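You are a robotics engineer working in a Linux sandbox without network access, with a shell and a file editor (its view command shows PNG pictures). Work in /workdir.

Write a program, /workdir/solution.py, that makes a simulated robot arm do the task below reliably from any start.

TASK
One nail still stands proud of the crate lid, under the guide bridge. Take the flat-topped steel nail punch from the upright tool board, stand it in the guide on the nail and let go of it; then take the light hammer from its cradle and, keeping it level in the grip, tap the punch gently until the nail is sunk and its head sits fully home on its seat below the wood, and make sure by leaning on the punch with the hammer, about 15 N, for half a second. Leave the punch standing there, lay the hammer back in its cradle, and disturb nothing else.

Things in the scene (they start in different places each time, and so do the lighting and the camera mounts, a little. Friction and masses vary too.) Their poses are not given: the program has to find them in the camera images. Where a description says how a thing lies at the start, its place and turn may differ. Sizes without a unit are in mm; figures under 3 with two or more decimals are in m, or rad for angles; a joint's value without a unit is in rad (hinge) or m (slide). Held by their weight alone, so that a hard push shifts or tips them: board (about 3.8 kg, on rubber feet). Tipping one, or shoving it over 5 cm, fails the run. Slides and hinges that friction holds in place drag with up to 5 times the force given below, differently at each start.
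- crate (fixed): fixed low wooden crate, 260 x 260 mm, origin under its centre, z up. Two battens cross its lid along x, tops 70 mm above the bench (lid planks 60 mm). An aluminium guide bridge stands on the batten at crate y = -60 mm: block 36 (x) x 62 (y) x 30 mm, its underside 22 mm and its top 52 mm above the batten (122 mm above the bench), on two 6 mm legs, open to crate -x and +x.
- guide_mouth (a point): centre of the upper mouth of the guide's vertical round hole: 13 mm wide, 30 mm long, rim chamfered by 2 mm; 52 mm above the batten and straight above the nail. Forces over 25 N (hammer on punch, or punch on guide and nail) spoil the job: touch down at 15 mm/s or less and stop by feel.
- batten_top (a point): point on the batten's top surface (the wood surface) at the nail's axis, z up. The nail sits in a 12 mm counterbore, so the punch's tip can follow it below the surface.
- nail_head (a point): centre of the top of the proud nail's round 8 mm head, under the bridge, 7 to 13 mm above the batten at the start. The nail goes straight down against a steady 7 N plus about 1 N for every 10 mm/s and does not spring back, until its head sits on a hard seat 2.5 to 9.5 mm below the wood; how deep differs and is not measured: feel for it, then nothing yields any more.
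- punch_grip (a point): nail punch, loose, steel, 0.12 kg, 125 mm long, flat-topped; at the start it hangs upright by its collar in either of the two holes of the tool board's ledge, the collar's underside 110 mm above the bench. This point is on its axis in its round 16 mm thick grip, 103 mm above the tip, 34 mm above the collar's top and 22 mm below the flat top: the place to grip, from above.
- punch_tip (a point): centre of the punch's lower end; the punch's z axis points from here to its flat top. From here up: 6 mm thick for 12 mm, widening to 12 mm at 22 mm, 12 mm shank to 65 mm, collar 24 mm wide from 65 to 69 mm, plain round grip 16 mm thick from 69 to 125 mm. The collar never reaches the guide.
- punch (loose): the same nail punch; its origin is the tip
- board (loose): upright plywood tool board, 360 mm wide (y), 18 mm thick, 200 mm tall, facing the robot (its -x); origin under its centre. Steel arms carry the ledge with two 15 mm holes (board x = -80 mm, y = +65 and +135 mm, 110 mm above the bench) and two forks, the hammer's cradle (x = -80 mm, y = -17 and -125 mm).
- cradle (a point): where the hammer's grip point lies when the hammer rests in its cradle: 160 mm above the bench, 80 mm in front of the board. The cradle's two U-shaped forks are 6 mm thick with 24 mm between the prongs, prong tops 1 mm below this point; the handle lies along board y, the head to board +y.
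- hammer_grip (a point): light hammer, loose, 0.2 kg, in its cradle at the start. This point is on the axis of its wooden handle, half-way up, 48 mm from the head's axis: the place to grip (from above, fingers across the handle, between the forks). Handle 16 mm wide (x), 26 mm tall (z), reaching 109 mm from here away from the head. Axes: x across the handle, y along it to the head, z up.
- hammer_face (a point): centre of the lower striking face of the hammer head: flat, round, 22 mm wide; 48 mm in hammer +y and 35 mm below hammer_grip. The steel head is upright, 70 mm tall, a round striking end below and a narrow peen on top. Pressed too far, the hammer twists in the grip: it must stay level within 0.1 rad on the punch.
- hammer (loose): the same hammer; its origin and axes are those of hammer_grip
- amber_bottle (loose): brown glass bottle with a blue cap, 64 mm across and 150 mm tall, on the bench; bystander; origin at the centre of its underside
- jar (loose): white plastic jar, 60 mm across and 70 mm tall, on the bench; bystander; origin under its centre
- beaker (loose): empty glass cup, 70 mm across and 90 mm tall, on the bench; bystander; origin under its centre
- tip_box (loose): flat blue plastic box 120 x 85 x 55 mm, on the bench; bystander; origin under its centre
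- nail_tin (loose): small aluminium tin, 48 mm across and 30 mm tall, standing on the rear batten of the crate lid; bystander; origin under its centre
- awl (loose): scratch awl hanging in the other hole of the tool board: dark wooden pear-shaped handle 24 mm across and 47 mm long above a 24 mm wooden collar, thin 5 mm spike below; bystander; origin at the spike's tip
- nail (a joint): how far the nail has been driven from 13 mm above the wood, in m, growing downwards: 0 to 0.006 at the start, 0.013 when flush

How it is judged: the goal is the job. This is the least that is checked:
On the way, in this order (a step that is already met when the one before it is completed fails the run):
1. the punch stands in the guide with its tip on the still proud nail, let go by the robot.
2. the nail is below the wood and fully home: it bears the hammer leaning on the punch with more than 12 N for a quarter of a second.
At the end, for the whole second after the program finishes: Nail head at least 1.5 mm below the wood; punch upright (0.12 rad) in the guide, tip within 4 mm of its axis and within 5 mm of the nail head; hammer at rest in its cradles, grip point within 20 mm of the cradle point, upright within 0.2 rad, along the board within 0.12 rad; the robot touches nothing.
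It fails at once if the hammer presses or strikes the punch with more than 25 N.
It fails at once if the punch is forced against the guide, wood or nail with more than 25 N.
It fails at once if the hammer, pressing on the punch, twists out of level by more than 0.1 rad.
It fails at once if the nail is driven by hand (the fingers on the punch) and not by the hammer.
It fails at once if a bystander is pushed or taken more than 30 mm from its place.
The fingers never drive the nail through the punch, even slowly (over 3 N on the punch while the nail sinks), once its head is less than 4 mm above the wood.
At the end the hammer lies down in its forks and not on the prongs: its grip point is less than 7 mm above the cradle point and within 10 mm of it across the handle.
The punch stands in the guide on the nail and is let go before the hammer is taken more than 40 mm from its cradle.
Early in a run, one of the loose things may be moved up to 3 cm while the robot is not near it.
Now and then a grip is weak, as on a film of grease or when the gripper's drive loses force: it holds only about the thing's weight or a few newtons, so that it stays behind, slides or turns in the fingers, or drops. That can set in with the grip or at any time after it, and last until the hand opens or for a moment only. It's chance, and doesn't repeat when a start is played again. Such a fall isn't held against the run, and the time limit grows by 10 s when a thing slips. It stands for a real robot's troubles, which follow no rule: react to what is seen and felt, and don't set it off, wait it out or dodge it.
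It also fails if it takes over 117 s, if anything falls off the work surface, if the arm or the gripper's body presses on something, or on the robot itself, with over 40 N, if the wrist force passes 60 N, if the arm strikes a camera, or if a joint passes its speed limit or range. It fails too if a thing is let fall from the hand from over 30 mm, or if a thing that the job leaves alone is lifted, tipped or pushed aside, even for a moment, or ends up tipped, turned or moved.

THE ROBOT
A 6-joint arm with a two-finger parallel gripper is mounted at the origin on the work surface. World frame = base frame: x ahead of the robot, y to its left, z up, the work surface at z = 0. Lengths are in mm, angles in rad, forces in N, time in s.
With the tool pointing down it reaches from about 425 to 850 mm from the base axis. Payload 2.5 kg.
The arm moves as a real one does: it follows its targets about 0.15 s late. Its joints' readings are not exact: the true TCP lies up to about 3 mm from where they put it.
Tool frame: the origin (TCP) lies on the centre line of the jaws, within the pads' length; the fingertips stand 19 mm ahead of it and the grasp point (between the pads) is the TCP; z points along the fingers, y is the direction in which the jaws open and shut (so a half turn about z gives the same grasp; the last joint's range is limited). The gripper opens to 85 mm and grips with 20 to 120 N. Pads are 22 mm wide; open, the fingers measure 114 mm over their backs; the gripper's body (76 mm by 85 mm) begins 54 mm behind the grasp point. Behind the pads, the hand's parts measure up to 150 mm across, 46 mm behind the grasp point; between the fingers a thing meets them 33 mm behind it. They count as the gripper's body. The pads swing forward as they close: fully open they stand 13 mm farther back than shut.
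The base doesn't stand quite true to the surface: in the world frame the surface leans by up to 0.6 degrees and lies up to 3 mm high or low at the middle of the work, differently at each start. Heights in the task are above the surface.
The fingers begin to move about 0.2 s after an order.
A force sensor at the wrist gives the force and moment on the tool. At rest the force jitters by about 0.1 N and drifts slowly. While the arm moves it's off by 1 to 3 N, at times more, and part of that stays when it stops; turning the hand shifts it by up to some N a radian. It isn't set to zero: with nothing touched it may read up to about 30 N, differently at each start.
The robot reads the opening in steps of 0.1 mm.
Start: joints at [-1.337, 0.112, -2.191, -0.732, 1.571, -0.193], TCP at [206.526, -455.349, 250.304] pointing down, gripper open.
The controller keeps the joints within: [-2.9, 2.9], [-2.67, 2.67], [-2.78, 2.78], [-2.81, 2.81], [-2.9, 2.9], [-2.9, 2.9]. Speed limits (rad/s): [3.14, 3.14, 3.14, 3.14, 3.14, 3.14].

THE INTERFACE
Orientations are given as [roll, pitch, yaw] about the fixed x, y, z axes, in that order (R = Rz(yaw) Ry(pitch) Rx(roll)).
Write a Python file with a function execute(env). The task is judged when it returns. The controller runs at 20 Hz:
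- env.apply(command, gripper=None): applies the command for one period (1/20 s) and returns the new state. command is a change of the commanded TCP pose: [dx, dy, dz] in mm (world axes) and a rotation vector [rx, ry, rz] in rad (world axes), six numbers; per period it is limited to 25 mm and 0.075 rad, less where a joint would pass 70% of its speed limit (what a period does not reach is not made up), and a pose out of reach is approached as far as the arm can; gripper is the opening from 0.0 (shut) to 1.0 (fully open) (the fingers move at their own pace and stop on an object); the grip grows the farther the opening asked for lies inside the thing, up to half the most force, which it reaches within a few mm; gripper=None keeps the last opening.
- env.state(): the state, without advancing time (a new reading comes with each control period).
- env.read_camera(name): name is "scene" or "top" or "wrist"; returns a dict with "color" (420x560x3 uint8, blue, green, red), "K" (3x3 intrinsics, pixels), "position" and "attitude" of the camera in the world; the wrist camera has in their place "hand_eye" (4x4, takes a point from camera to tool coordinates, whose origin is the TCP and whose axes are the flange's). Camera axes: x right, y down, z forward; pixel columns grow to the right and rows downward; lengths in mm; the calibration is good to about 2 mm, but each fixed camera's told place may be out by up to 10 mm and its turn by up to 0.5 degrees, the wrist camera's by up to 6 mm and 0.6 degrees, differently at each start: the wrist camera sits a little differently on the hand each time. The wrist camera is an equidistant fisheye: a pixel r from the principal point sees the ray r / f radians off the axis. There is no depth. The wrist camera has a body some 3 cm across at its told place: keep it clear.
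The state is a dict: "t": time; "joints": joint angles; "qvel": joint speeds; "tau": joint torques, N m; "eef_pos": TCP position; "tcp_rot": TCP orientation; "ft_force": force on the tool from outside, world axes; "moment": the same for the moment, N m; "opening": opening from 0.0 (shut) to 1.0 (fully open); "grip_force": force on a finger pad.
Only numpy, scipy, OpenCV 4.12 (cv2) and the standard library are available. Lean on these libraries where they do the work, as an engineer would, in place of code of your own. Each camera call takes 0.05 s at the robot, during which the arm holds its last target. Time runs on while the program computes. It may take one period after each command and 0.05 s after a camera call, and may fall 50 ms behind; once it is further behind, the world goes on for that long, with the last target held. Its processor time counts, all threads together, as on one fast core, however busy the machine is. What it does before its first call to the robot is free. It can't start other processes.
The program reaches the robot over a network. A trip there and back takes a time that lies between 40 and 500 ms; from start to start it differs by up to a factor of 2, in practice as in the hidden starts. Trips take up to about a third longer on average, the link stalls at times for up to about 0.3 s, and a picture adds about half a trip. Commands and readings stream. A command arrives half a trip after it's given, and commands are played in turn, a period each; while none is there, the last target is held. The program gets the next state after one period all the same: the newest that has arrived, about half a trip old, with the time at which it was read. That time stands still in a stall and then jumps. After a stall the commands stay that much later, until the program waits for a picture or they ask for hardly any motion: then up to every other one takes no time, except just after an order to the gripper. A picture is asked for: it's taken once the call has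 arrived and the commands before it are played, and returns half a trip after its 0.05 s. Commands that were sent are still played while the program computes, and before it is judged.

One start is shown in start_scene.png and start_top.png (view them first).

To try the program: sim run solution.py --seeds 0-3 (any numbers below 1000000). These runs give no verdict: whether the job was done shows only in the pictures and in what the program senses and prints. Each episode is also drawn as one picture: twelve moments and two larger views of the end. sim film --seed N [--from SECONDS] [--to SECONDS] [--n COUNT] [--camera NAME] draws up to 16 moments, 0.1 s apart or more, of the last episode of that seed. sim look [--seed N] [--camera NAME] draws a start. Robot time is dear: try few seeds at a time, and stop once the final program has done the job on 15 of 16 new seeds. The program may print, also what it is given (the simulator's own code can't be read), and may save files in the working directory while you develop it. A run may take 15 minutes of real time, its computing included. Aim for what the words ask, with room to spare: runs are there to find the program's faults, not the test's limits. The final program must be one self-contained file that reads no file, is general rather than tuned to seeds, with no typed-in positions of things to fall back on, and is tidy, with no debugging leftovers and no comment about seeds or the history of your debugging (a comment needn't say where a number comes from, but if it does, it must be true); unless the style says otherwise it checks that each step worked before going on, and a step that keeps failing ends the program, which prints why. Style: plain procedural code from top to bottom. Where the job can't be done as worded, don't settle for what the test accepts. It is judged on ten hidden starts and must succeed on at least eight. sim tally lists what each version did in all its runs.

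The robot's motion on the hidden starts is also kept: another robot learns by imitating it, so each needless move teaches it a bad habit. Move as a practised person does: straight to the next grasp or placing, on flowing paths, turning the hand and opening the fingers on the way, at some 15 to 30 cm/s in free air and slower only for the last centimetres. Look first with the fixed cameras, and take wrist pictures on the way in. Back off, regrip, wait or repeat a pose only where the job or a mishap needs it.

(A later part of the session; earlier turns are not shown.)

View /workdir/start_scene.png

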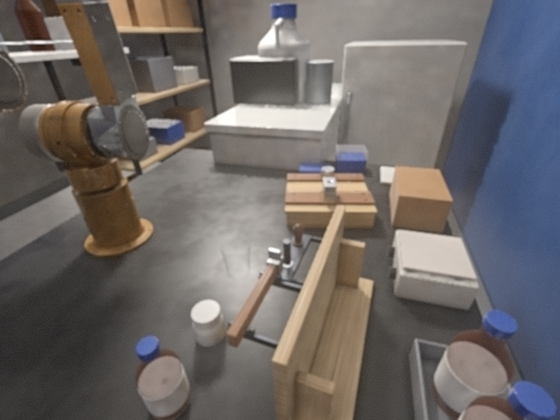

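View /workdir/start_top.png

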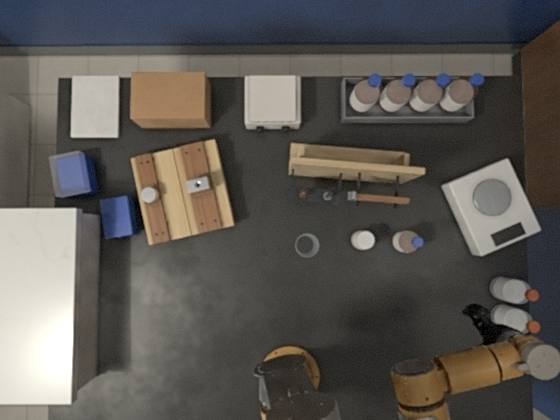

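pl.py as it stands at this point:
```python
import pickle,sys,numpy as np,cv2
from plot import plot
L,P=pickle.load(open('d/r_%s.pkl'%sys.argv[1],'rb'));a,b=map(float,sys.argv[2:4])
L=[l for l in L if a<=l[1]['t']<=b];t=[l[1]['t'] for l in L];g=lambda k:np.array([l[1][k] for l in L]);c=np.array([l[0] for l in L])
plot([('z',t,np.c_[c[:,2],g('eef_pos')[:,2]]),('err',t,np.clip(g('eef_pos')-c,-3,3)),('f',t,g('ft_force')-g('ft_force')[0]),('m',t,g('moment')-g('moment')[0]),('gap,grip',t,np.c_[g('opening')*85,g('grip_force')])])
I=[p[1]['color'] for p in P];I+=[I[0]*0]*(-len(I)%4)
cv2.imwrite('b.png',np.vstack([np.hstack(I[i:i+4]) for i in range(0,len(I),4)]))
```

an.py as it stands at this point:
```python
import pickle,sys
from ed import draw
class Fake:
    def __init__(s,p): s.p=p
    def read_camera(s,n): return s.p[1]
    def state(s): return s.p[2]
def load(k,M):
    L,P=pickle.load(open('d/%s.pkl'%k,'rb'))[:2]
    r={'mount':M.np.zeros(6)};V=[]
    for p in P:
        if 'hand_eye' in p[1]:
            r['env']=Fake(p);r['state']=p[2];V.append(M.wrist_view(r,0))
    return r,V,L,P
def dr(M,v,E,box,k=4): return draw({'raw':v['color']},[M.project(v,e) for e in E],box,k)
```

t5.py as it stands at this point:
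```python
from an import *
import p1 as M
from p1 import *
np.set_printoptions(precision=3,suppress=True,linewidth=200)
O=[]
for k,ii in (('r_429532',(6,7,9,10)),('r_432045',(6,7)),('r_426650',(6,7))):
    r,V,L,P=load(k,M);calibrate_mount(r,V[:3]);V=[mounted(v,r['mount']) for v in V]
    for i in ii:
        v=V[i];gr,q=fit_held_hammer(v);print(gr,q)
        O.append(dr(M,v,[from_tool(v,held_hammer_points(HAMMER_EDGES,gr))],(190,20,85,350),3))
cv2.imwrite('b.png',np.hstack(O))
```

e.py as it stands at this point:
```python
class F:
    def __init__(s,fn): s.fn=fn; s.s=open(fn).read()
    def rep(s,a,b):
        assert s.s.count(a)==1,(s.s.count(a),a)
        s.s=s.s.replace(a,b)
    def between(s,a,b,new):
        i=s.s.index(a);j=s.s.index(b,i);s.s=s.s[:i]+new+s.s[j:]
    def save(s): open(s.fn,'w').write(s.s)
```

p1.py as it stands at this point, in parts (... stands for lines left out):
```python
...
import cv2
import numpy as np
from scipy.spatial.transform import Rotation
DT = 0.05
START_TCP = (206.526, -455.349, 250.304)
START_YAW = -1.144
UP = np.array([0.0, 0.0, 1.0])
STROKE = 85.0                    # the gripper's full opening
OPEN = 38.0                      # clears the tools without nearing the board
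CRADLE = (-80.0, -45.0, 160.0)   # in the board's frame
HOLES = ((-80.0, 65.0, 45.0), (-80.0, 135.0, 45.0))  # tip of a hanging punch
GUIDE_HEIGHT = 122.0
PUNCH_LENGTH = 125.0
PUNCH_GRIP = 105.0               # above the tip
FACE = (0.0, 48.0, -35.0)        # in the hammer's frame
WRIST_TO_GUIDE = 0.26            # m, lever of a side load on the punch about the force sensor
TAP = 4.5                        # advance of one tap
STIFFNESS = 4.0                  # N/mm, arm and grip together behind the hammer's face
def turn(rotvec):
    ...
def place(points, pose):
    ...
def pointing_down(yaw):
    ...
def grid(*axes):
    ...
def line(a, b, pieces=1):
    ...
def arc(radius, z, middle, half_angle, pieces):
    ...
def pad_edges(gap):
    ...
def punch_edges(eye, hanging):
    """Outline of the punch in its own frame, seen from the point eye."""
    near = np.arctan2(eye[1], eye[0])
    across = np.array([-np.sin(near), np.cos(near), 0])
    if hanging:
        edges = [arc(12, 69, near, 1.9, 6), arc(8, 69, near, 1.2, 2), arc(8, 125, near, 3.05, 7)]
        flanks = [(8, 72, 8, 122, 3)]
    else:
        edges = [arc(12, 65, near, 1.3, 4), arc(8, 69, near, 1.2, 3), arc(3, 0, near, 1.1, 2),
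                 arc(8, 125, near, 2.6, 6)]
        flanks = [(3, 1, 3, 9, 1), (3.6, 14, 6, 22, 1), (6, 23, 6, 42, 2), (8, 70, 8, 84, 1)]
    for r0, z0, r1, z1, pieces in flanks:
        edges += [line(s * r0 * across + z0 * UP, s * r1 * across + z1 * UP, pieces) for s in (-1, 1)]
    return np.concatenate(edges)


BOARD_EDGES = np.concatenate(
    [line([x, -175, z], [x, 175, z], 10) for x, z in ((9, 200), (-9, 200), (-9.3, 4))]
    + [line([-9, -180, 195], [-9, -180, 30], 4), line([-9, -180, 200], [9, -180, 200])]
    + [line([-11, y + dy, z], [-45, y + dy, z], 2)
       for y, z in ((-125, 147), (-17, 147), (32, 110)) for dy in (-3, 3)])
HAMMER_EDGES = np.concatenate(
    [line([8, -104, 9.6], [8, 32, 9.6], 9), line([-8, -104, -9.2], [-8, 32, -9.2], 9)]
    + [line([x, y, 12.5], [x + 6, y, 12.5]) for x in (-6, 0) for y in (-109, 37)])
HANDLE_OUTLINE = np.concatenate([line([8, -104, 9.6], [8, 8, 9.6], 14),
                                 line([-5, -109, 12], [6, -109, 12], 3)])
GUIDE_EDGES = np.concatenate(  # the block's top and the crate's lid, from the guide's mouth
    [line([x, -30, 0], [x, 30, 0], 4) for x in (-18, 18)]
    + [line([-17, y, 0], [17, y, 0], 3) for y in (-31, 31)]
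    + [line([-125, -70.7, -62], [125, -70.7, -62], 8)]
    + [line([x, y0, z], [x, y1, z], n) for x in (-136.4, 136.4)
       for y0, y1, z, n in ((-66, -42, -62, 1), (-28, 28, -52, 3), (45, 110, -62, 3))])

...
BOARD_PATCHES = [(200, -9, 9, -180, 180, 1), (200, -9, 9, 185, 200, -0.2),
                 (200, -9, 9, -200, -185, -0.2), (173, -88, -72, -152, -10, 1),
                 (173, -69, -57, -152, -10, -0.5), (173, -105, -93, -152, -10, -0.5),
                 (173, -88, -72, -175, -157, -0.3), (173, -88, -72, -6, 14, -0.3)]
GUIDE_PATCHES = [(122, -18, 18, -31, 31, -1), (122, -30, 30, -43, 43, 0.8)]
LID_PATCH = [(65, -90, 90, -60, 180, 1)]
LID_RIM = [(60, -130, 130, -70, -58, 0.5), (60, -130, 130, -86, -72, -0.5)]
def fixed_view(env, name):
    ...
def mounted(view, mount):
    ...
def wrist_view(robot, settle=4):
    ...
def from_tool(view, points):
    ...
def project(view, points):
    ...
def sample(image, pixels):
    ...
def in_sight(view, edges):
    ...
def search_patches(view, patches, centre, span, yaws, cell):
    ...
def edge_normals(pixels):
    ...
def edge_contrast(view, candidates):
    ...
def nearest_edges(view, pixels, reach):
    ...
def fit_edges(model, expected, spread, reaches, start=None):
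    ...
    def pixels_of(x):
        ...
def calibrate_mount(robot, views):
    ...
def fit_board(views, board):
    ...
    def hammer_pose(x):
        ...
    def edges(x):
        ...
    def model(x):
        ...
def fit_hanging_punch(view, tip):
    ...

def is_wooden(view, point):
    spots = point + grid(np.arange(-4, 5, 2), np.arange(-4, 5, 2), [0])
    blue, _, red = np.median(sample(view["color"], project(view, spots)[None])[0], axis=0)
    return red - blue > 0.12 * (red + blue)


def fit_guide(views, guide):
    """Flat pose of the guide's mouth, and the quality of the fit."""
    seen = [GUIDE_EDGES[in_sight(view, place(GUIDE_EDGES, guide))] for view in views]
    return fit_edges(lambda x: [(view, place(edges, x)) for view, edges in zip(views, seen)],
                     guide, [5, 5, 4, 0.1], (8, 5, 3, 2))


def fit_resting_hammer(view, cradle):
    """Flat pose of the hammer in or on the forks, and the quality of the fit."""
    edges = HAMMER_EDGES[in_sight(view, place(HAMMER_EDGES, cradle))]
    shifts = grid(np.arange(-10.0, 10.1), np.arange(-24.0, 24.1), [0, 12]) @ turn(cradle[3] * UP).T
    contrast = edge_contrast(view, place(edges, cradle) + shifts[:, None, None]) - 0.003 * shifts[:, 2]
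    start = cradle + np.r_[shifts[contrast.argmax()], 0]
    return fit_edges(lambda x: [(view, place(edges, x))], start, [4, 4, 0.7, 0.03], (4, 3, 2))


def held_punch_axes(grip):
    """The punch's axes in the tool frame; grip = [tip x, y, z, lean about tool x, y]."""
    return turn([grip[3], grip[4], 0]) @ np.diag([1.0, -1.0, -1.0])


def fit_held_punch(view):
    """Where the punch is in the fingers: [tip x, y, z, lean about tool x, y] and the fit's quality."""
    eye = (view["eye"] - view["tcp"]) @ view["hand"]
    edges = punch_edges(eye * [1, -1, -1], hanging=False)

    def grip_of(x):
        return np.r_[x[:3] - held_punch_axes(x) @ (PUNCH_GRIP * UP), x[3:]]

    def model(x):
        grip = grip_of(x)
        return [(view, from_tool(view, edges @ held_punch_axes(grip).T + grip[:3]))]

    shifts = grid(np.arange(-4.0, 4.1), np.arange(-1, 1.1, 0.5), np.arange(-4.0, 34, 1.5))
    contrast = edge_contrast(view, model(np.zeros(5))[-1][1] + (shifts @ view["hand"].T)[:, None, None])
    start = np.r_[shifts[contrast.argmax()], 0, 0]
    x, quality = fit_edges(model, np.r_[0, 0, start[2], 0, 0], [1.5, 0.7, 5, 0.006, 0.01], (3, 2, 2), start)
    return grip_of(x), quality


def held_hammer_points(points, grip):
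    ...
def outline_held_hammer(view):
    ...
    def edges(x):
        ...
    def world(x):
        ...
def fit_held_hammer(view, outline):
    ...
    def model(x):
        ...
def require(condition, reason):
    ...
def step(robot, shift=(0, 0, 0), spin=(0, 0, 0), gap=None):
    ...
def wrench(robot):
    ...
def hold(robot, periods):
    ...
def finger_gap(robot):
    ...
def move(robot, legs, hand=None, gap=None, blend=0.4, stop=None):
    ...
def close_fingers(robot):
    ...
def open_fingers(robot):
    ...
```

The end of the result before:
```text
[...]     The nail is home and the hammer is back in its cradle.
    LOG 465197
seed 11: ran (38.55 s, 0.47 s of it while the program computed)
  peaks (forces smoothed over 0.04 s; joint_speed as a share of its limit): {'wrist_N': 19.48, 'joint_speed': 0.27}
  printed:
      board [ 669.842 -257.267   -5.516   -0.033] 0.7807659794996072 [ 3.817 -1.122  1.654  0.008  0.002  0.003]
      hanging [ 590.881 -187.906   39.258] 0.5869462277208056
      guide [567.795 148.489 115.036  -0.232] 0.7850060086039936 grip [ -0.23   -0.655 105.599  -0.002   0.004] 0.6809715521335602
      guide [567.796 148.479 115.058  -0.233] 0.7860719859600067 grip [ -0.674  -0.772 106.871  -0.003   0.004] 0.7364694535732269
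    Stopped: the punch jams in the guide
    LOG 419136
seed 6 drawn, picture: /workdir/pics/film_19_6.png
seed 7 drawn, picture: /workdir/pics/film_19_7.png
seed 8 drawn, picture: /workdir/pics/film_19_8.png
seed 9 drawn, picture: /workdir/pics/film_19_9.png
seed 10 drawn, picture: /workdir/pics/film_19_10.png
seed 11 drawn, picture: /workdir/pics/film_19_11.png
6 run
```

```bash
cd /workdir; python3 pl.py 463754 11 25; cp a.png a1.png; cp b.png b1.png;python3 pl.py 419136 11 25; cp a.png a2.png; python3 pl.py 455640 21 34; cp a.png a3.png; python3 pl.py 440851 11 23;cp a.png a4.png; python3 -c "
import cv2,numpy as np
I=[cv2.imread(f'a{i}.png') for i in (1,2,4,3)]
I=[cv2.resize(i,None,fx=.65,fy=.65,interpolation=cv2.INTER_AREA) for i in I]
cv2.imwrite('a.png',np.vstack([np.hstack(I[:2]),np.hstack(I[2:])]))"
```

View /workdir/a.png

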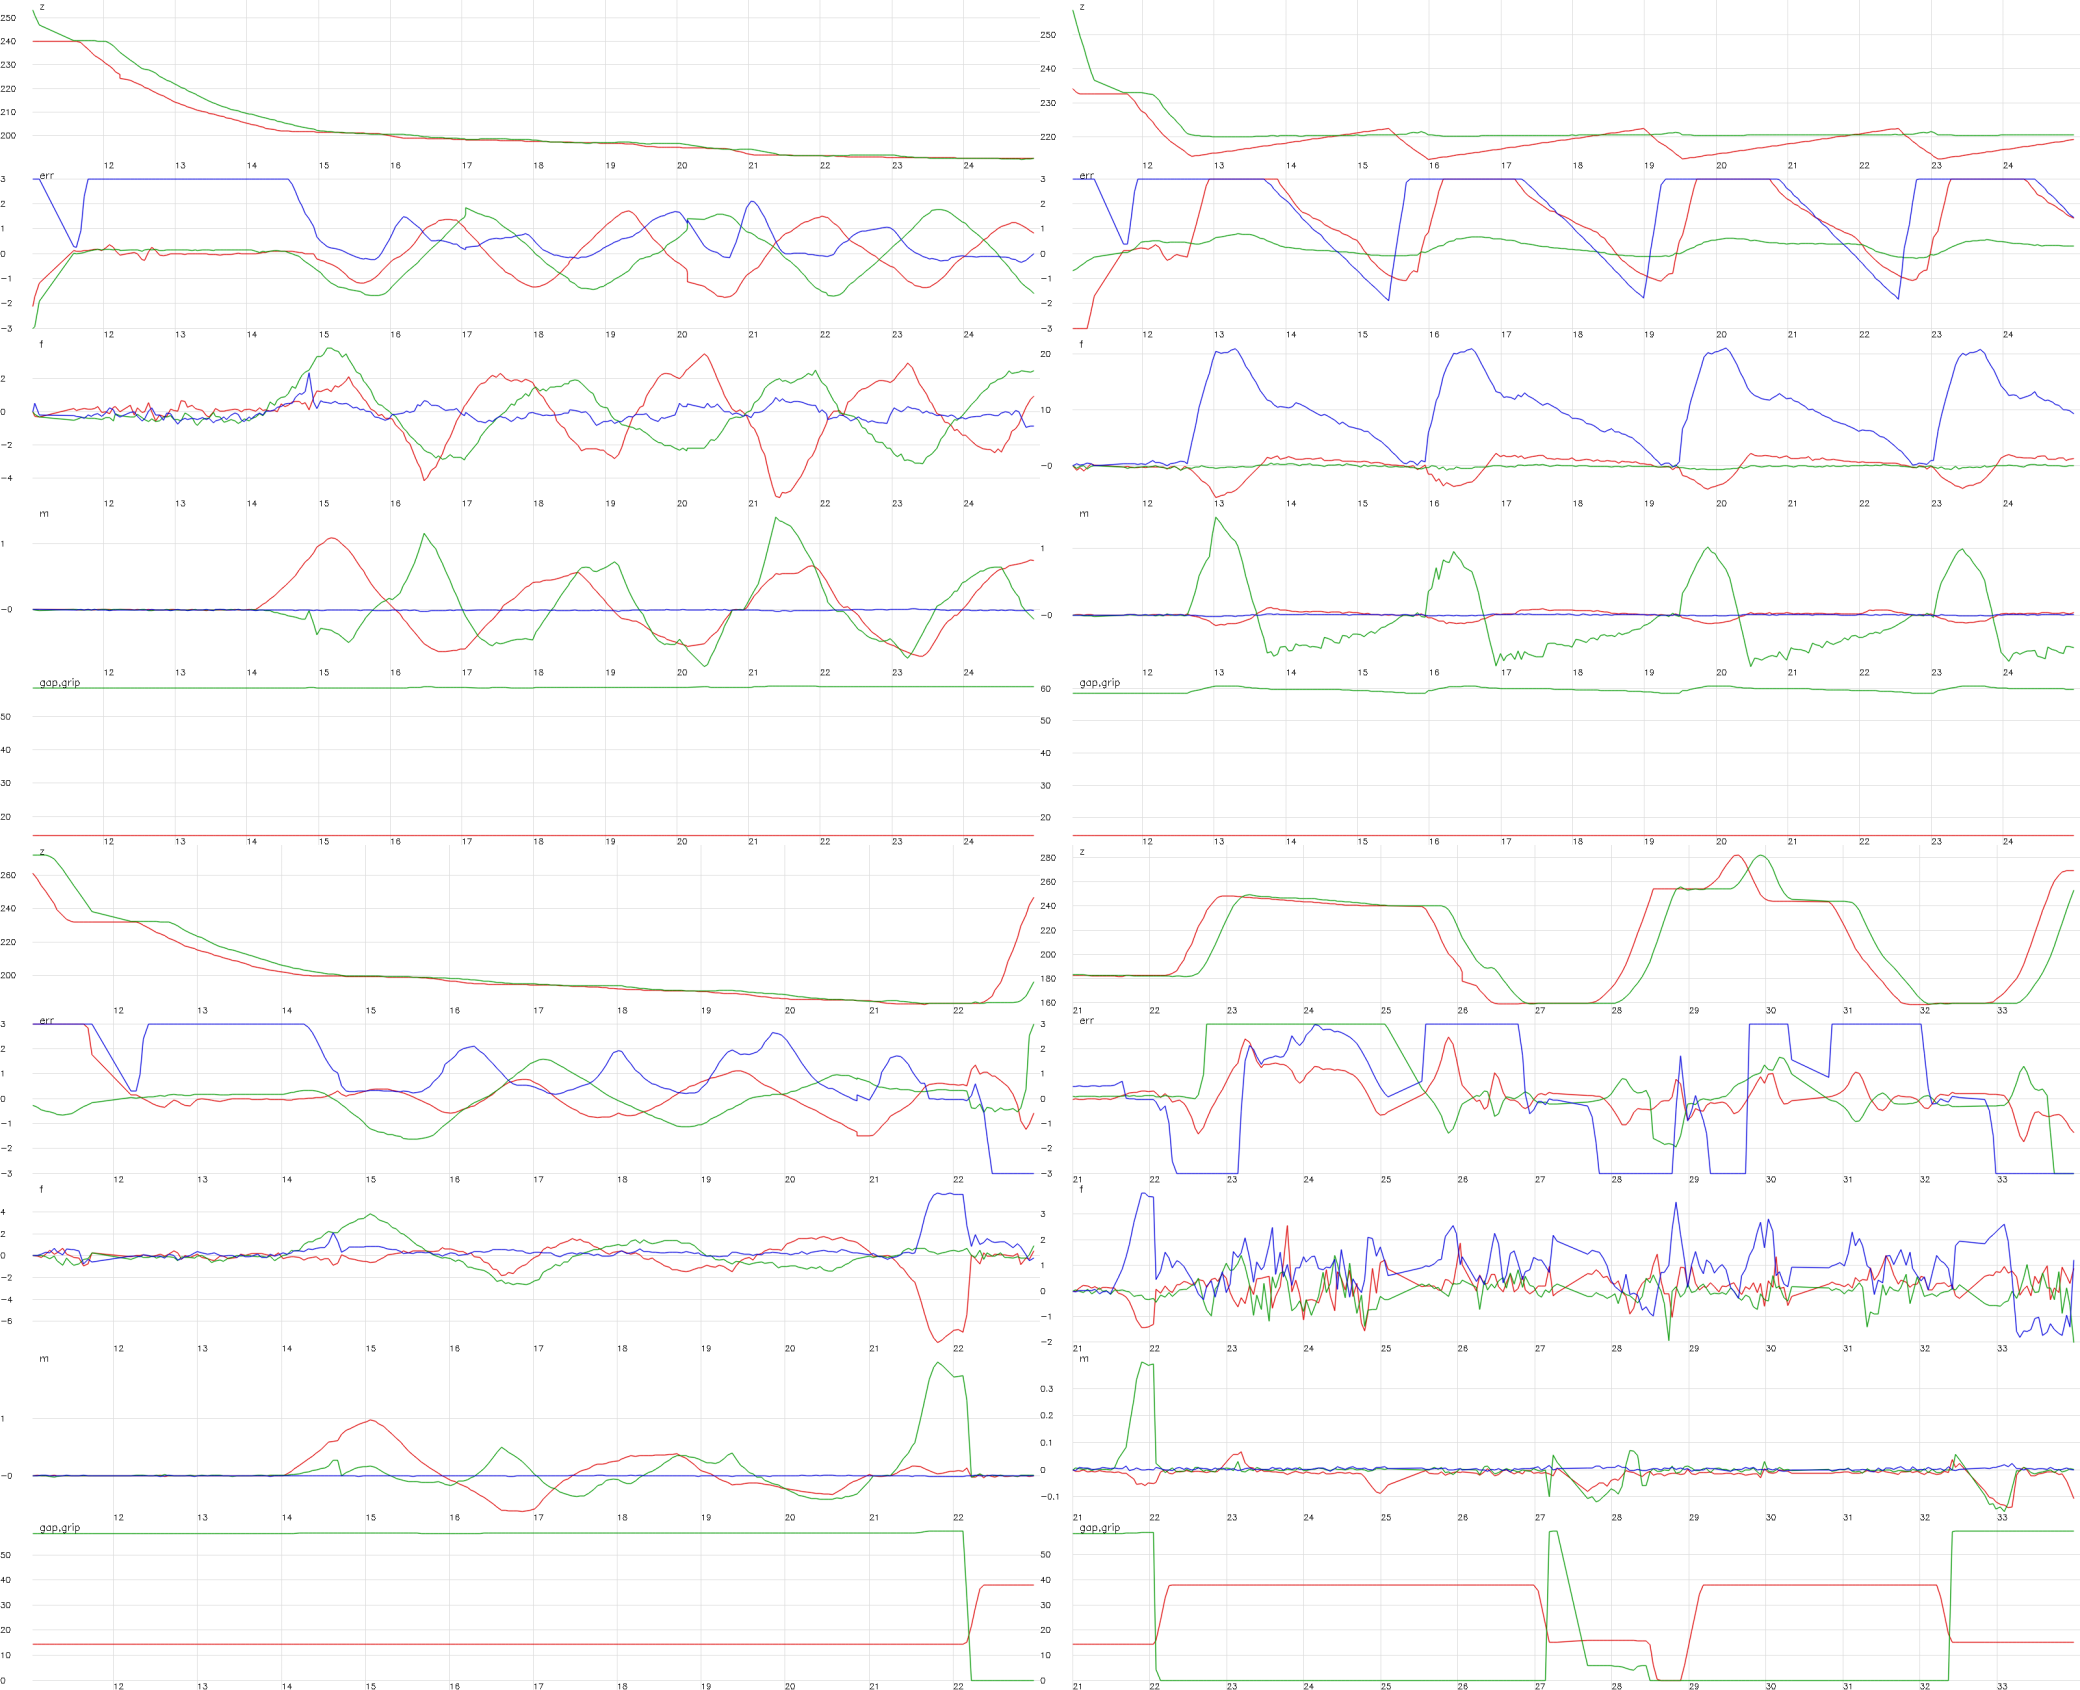

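```bash
cd /workdir; cat > t5.py <<'E'
from an import *
import p1 as M
from p1 import *
np.set_printoptions(precision=3,suppress=True,linewidth=200)
O=[]
for k,g in (('r_419136',[567.8,148.5,115.05,-.233]),('r_455640',[576.243,139.95,117.424,0.146]),('r_440851',[527.315,190.744,115.859,0.139])):
    r,V,L,P=load(k,M);calibrate_mount(r,V[:3]);V=[mounted(v,r['mount']) for v in V];g=np.array(g)
    v=V[4];gr,q=fit_held_punch(v)
    eye=(v['eye']-v['tcp'])@v['hand'];e=punch_edges(eye*[1,-1,-1],False)
    O.append(np.vstack([dr(M,v,[place(GUIDE_EDGES,g),place(arc(7,0,0,3.1,4),g),from_tool(v,e@held_punch_axes(gr).T+gr[:3])],(195,155,110,190),6),dr(M,V[3],[place(GUIDE_EDGES,g)],(100,60,330,240),2)]))
cv2.imwrite('a.png',np.hstack(O))
E
python3 t5.py
```

View /workdir/a.png

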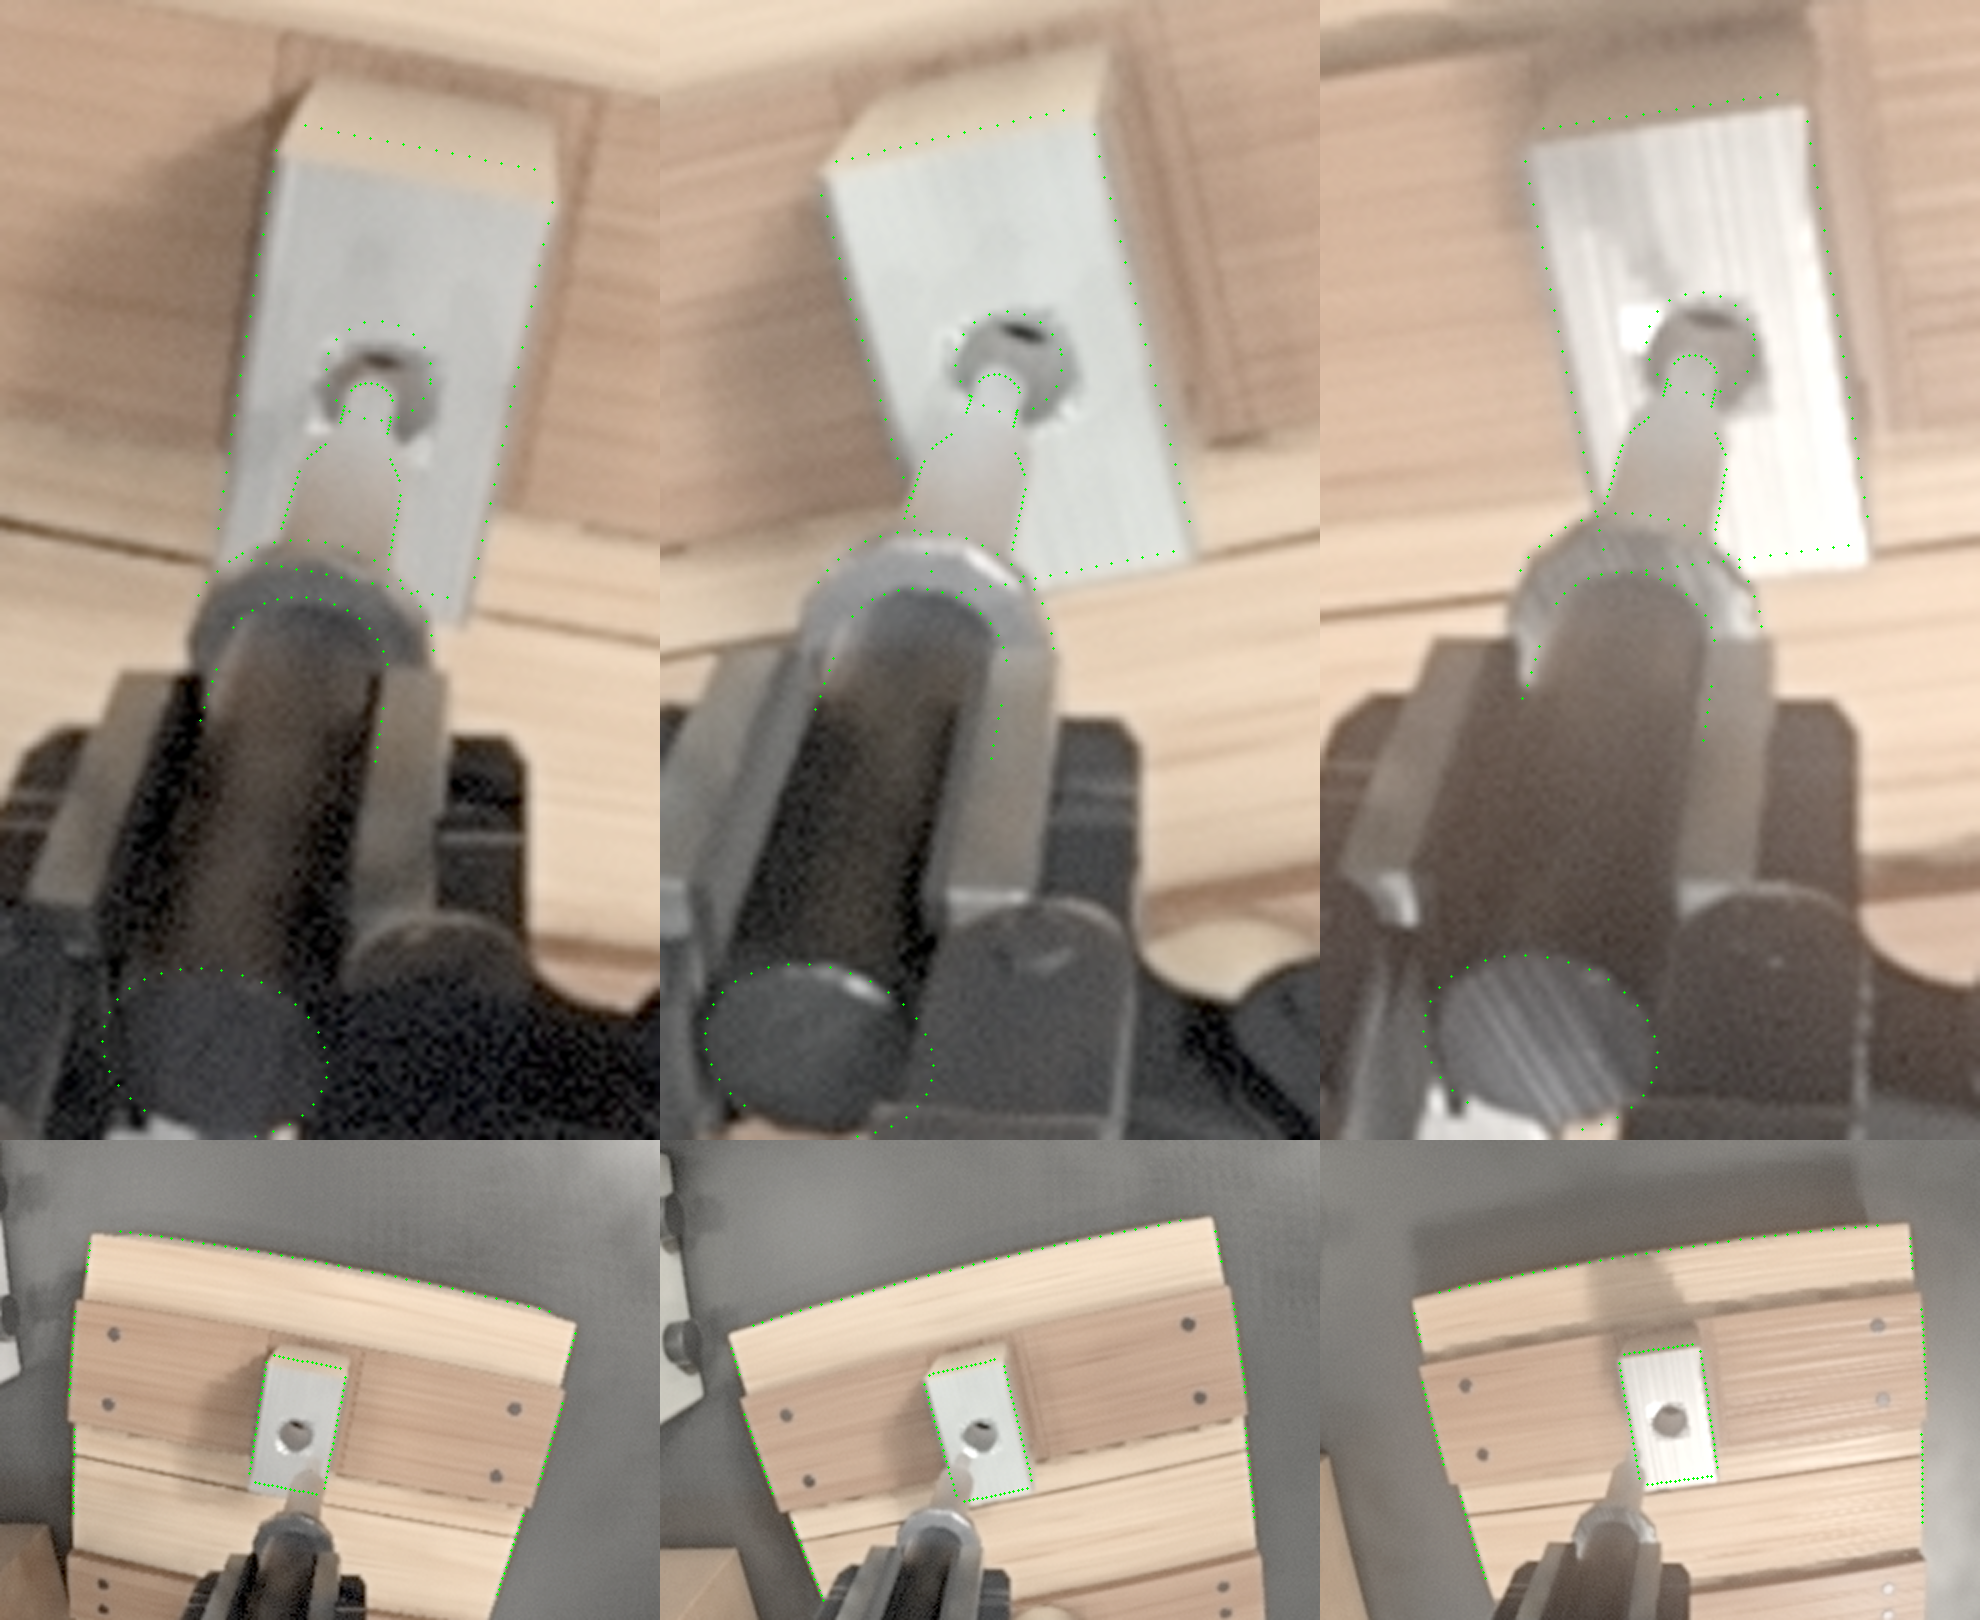

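```bash
cd /workdir; python3 - <<'E'
from e import F
f=F('p1.py')
f.between("GUIDE_EDGES = np","\n# Level",'''GUIDE_EDGES = np.concatenate(  # the block's top and its hole, from the guide's mouth
    [line([x, -30, 0], [x, 20, 0], 4) for x in (-18, 18)]
    + [line([-17, -31, 0], [17, -31, 0], 5), line([-17, 31, 0], [-7, 31, 0]),
       arc(7.2, 0, -np.pi / 2, 2.0, 6)])
LID_EDGES = np.concatenate(  # the ends of the lid's planks and of the batten, likewise
    [line([x, y0, z], [x, y1, z], pieces) for x in (-136.4, 136.4)
     for y0, y1, z, pieces in ((-66, -42, -62, 2), (-28, 28, -52, 4), (45, 110, -62, 4))])
''')
f.between("def fit_guide","def fit_resting",'''def fit_guide(views, guide):
    """Flat pose of the guide's mouth, and the quality of the fit.

    The block gives the place; the wide lid, free to shift a little, gives the height.
    """
    def model(x):
        return [(view, place(np.concatenate([GUIDE_EDGES, lid + [x[4], 0, 0]]), x))
                for view, lid in zip(views, lids)]

    lids = [LID_EDGES[in_sight(view, place(LID_EDGES, guide))] for view in views]
    start = np.r_[guide, 0]
    shifts = grid(np.arange(-4.0, 4.1), np.arange(-6.0, 6.1), np.arange(-9.0, 7, 3))
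    contrast = edge_contrast(views[-1], model(start)[-1][1] + shifts[:, None, None])
    start[:3] += shifts[contrast.argmax()]
    x, quality = fit_edges(model, np.r_[guide, 0], [5, 5, 4, 0.1, 1], (5, 3, 2, 2), start)
    return x[:4], quality


''')
f.save()
E
cat > t7.py <<'E'
from an import *
import p1 as M,glob
from p1 import *
np.set_printoptions(precision=2,suppress=True,linewidth=200)
O=[]
for f in sorted(glob.glob('d/r_*')):
    k=f[2:-4];r,V,L,P=load(k,M);calibrate_mount(r,V[:3]);V=[mounted(v,r['mount']) for v in V]
    if len(V)<5: continue
    g=np.r_[V[3]['tcp'][:2],122,0];g,_=search_patches(V[3],GUIDE_PATCHES+LID_PATCH+LID_RIM,g,30,np.arange(-.4,.41,.04),2);g[2]=122
    g1,q1=fit_guide(V[3:4],g);g,q=fit_guide(V[3:5],g1)
    G=[fit_held_punch(v) for v in V[3:5]]
    op=[l for l in L if l[2] and l[1]['t']>10]
    e=[l for l in L if not op or l[1]['t']<op[0][1]['t']-.5][-1][1]['eef_pos']
    print(k,g,round(q,2),g1-g,'|',*[np.r_[e+V[4]['hand']@gr[:3]-g[:3],gr[2],qq] for gr,qq in G])
    O.append(dr(M,V[4],[place(GUIDE_EDGES,g)],(215,160,90,110),4))
O+=[O[0]*0]*(-len(O)%5)
cv2.imwrite('a.png',np.vstack([np.hstack(O[i:i+5]) for i in range(0,len(O),5)]))
E
python3 t7.py
```

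View /workdir/a.png

```text
r_407160 [505.64 151.43 119.47  -0.14] 0.98 [ 0.03  0.1  -0.1  -0.  ] | [  0.02   0.91 -44.33 105.71   0.75] [  0.03   0.51 -43.03 104.41   0.7 ]
r_419136 [568.48 152.79 115.03  -0.23] 0.84 [ 0.02 -0.11 -0.05 -0.  ] | [ 14.4   -4.76   0.08 105.65   0.68] [ 14.52  -4.39  -1.21 106.94   0.73]
r_426650 [537.97 161.75 120.44  -0.21] 0.87 [ 0.1  -0.09 -0.25 -0.  ] | [  0.4    0.72 -41.8  109.36   0.66] [  0.41   0.85 -41.86 109.42   0.55]
r_429532 [541.49 118.48 116.69  -0.11] 0.85 [-0.05 -0.14 -0.31 -0.  ] | [ -0.47   1.36 -40.11 104.03   0.75] [ -0.48   1.31 -41.64 105.57   0.78]
r_429948 [528.3  142.11 117.43  -0.2 ] 0.73 [ 0.23 -0.07  0.05  0.  ] | [  0.35   2.09 -43.67 106.24   0.84] [  0.32   1.83 -44.55 107.12   0.95]
r_432045 [548.35  84.52 116.03   0.04] 0.93 [ 0.12  0.03 -0.17  0.  ] | [  0.08   1.62 -46.76 106.74   0.84] [  0.04   0.39 -43.64 103.61   0.76]
r_440851 [526.8  192.5  115.87   0.14] 0.76 [ 0.19 -0.03 -0.21  0.  ] | [  0.98  -0.12 -35.31 104.38   0.63] [  0.93   0.87 -37.67 106.73   0.76]
r_455640 [576.   141.35 117.22   0.14] 0.86 [ 0.    0.16 -0.05  0.  ] | [  0.45   1.56 -39.74 105.39   0.55] [  0.87   2.76 -42.31 107.96   0.66]
r_463754 [520.4  124.84 120.21  -0.06] 0.98 [ 0.05  0.1  -0.28  0.  ] | [  0.61   1.65 -44.05 107.65   0.69] [  0.73   1.78 -44.33 107.93   0.62]
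r_465197 [484.81  92.44 119.08  -0.17] 0.95 [ 0.04  0.12 -0.28  0.  ] | [  0.29   1.75 -40.66 105.87   0.68] [  0.03   1.13 -40.56 105.76   0.7 ]
```

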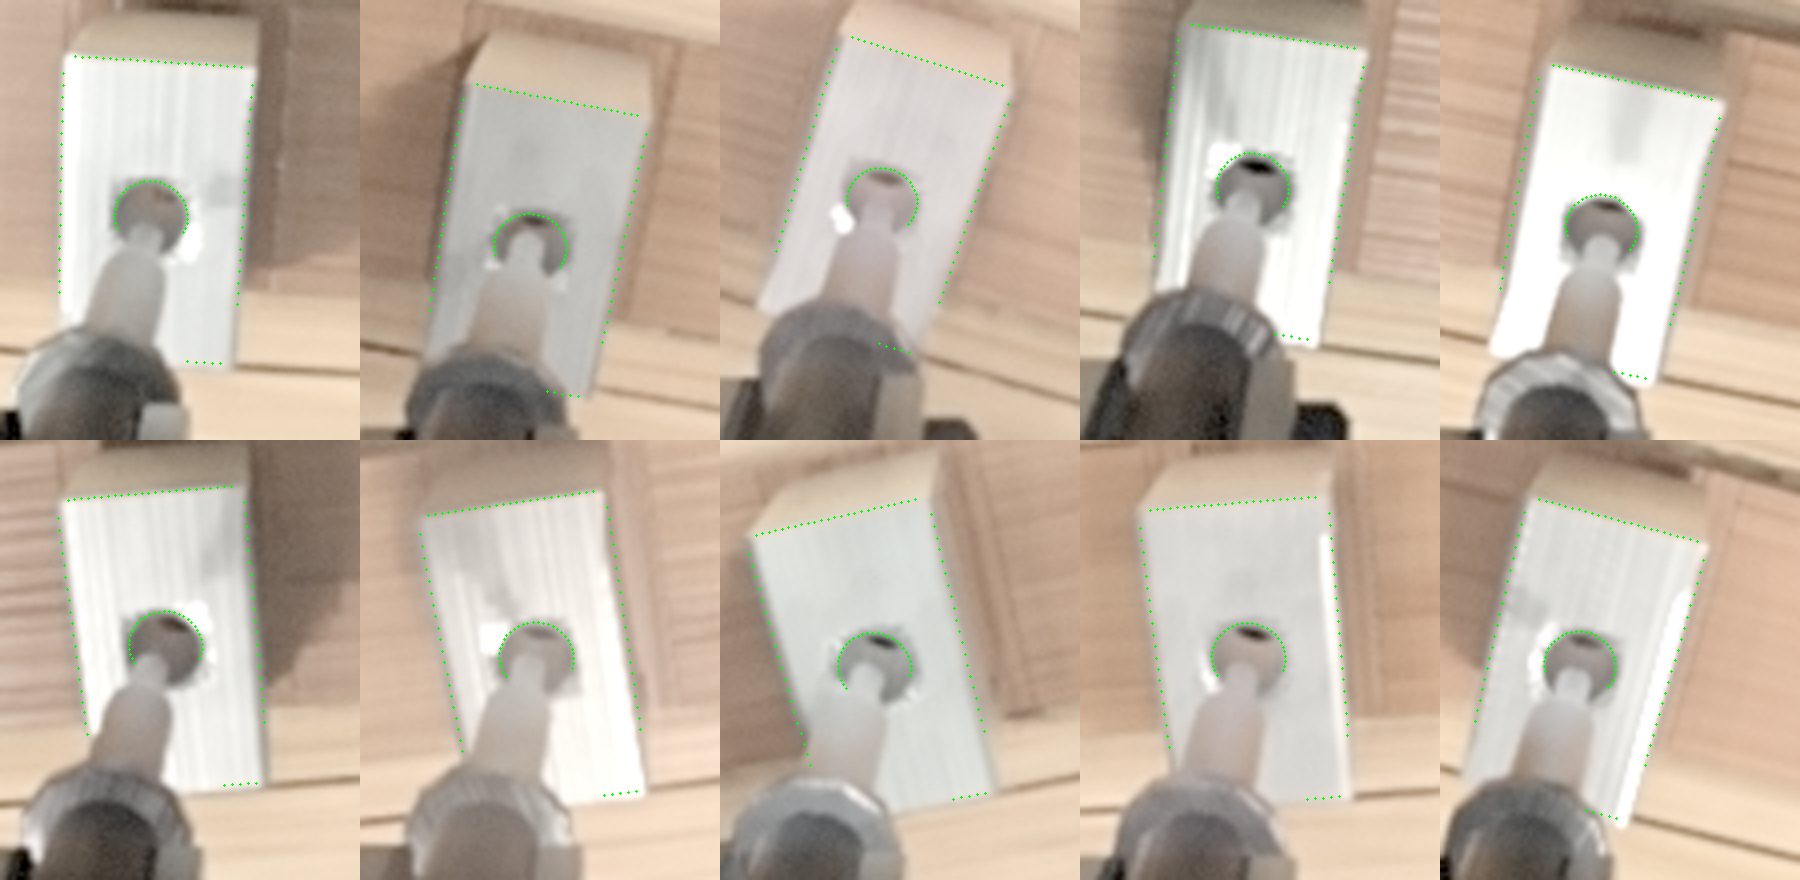

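```bash
cd /workdir; sed -i 's/edges = \[arc(12, 65, near, 1.3, 4)/edges = [arc(12, 69, near, 1.1, 4)/' p1.py; python3 t7.py | cut -d'|' -f2;  sed -i 's/edges = \[arc(12, 69, near, 1.1, 4)/edges = [arc(12, 65, near, 0.9, 3), arc(12, 69, near, 0.9, 3)/' p1.py; echo; python3 t7.py | cut -d'|' -f2
```

```text
 [  0.7    2.78 -50.95 112.34   0.66] [ -0.36  -0.07 -42.08 103.46   0.64]
 [ 14.29  -5.13   0.53 105.2    0.64] [ 14.54  -4.21  -1.01 106.74   0.74]
 [  0.48   0.42 -41.67 109.23   0.66] [  0.38  -0.23 -41.26 108.82   0.57]
 [ -0.73   0.49 -38.99 102.91   0.68] [ -0.97  -0.34 -38.77 102.7    0.67]
 [  0.43   2.39 -44.12 106.69   0.88] [  0.46   1.76 -44.5  107.07   0.83]
 [  0.09   1.44 -46.6  106.58   0.68] [ -0.4   -0.9  -41.51 101.48   0.64]
 [  1.08  -0.16 -35.38 104.44   0.68] [  0.82  -0.42 -35.44 104.5    0.65]
 [  0.25   0.35 -38.26 103.91   0.59] [  0.59   2.33 -41.93 107.58   0.63]
 [  0.79   1.99 -44.24 107.84   0.7 ] [  0.22   0.2  -39.66 103.25   0.7 ]
 [  0.33   1.44 -40.55 105.75   0.73] [ -0.08   0.16 -39.22 104.43   0.54]

 [ -0.01   0.71 -44.09 105.48   0.69] [ -0.16   0.25 -42.57 103.95   0.63]
 [ 14.3   -5.22   0.45 105.28   0.67] [ 14.55  -4.08  -1.07 106.8    0.75]
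 [  0.43   0.63 -41.71 109.26   0.63] [  0.42   0.21 -41.52 109.07   0.49]
 [ -0.54   1.13 -39.76 103.68   0.69] [ -0.67   0.87 -40.81 104.74   0.65]
 [  0.38   2.12 -43.72 106.29   0.85] [  0.34   1.9  -44.71 107.28   0.94]
 [ -0.39   0.68 -44.03 104.     0.63] [  0.02   0.35 -43.72 103.7    0.66]
 [  1.04  -0.13 -35.3  104.36   0.67] [  0.91   0.05 -36.11 105.17   0.62]
 [  0.76   2.2  -40.99 106.64   0.58] [  0.9    3.04 -42.36 108.01   0.64]
 [  0.69   1.76 -44.12 107.72   0.63] [  0.07   0.01 -39.38 102.97   0.62]
 [  0.22   1.23 -39.83 105.03   0.68] [  0.06   1.08 -40.44 105.64   0.61]
```

```bash
cd /workdir; python3 - <<'E'
from e import F
f=F('p1.py')
f.rep("arc(12, 65, near, 0.9, 3), arc(12, 69, near, 0.9, 3)","arc(12, 65, near, 1.3, 4)")
f.between("    x, quality = fit_edges(model, np.r_[0, 0, start[2]","    return grip_of",'''    slid = start[2] if start[2] > 5 else 0.0  # depth shows only faintly: believe a clear slide only
    x, quality = fit_edges(model, [0, 0, slid, 0, 0], [1.5, 0.7, 5 if slid else 0.5, 0.006, 0.01],
                           (3, 2, 2), start)
''')
f.save()
E
python3 t7.py | cut -d'|' -f2
```

```text
 [ -0.01   0.73 -43.75 105.14   0.75] [  0.08   0.65 -43.52 104.9    0.75]
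 [ 14.33  -4.99   0.66 105.08   0.68] [ 14.36  -4.75   0.46 105.27   0.59]
 [  0.23  -0.81 -37.78 105.34   0.48] [  0.18  -1.25 -37.73 105.28   0.39]
 [ -0.44   1.57 -40.9  104.82   0.75] [ -0.57   1.15 -41.16 105.08   0.74]
 [  0.29   1.78 -42.67 105.24   0.84] [  0.14   1.4  -42.86 105.43   0.94]
 [ -0.13   1.27 -45.32 105.29   0.88] [  0.07   0.75 -44.8  104.78   0.76]
 [  1.02  -0.03 -35.78 104.84   0.63] [  0.72   0.22 -35.87 104.94   0.72]
 [  0.37   1.43 -39.32 104.97   0.55] [  0.71   2.14 -39.74 105.39   0.58]
 [  0.29   0.87 -41.6  105.19   0.67] [  0.36   0.84 -41.57 105.16   0.61]
 [  0.23   1.46 -39.91 105.12   0.7 ] [ -0.01   0.86 -39.92 105.12   0.7 ]
```

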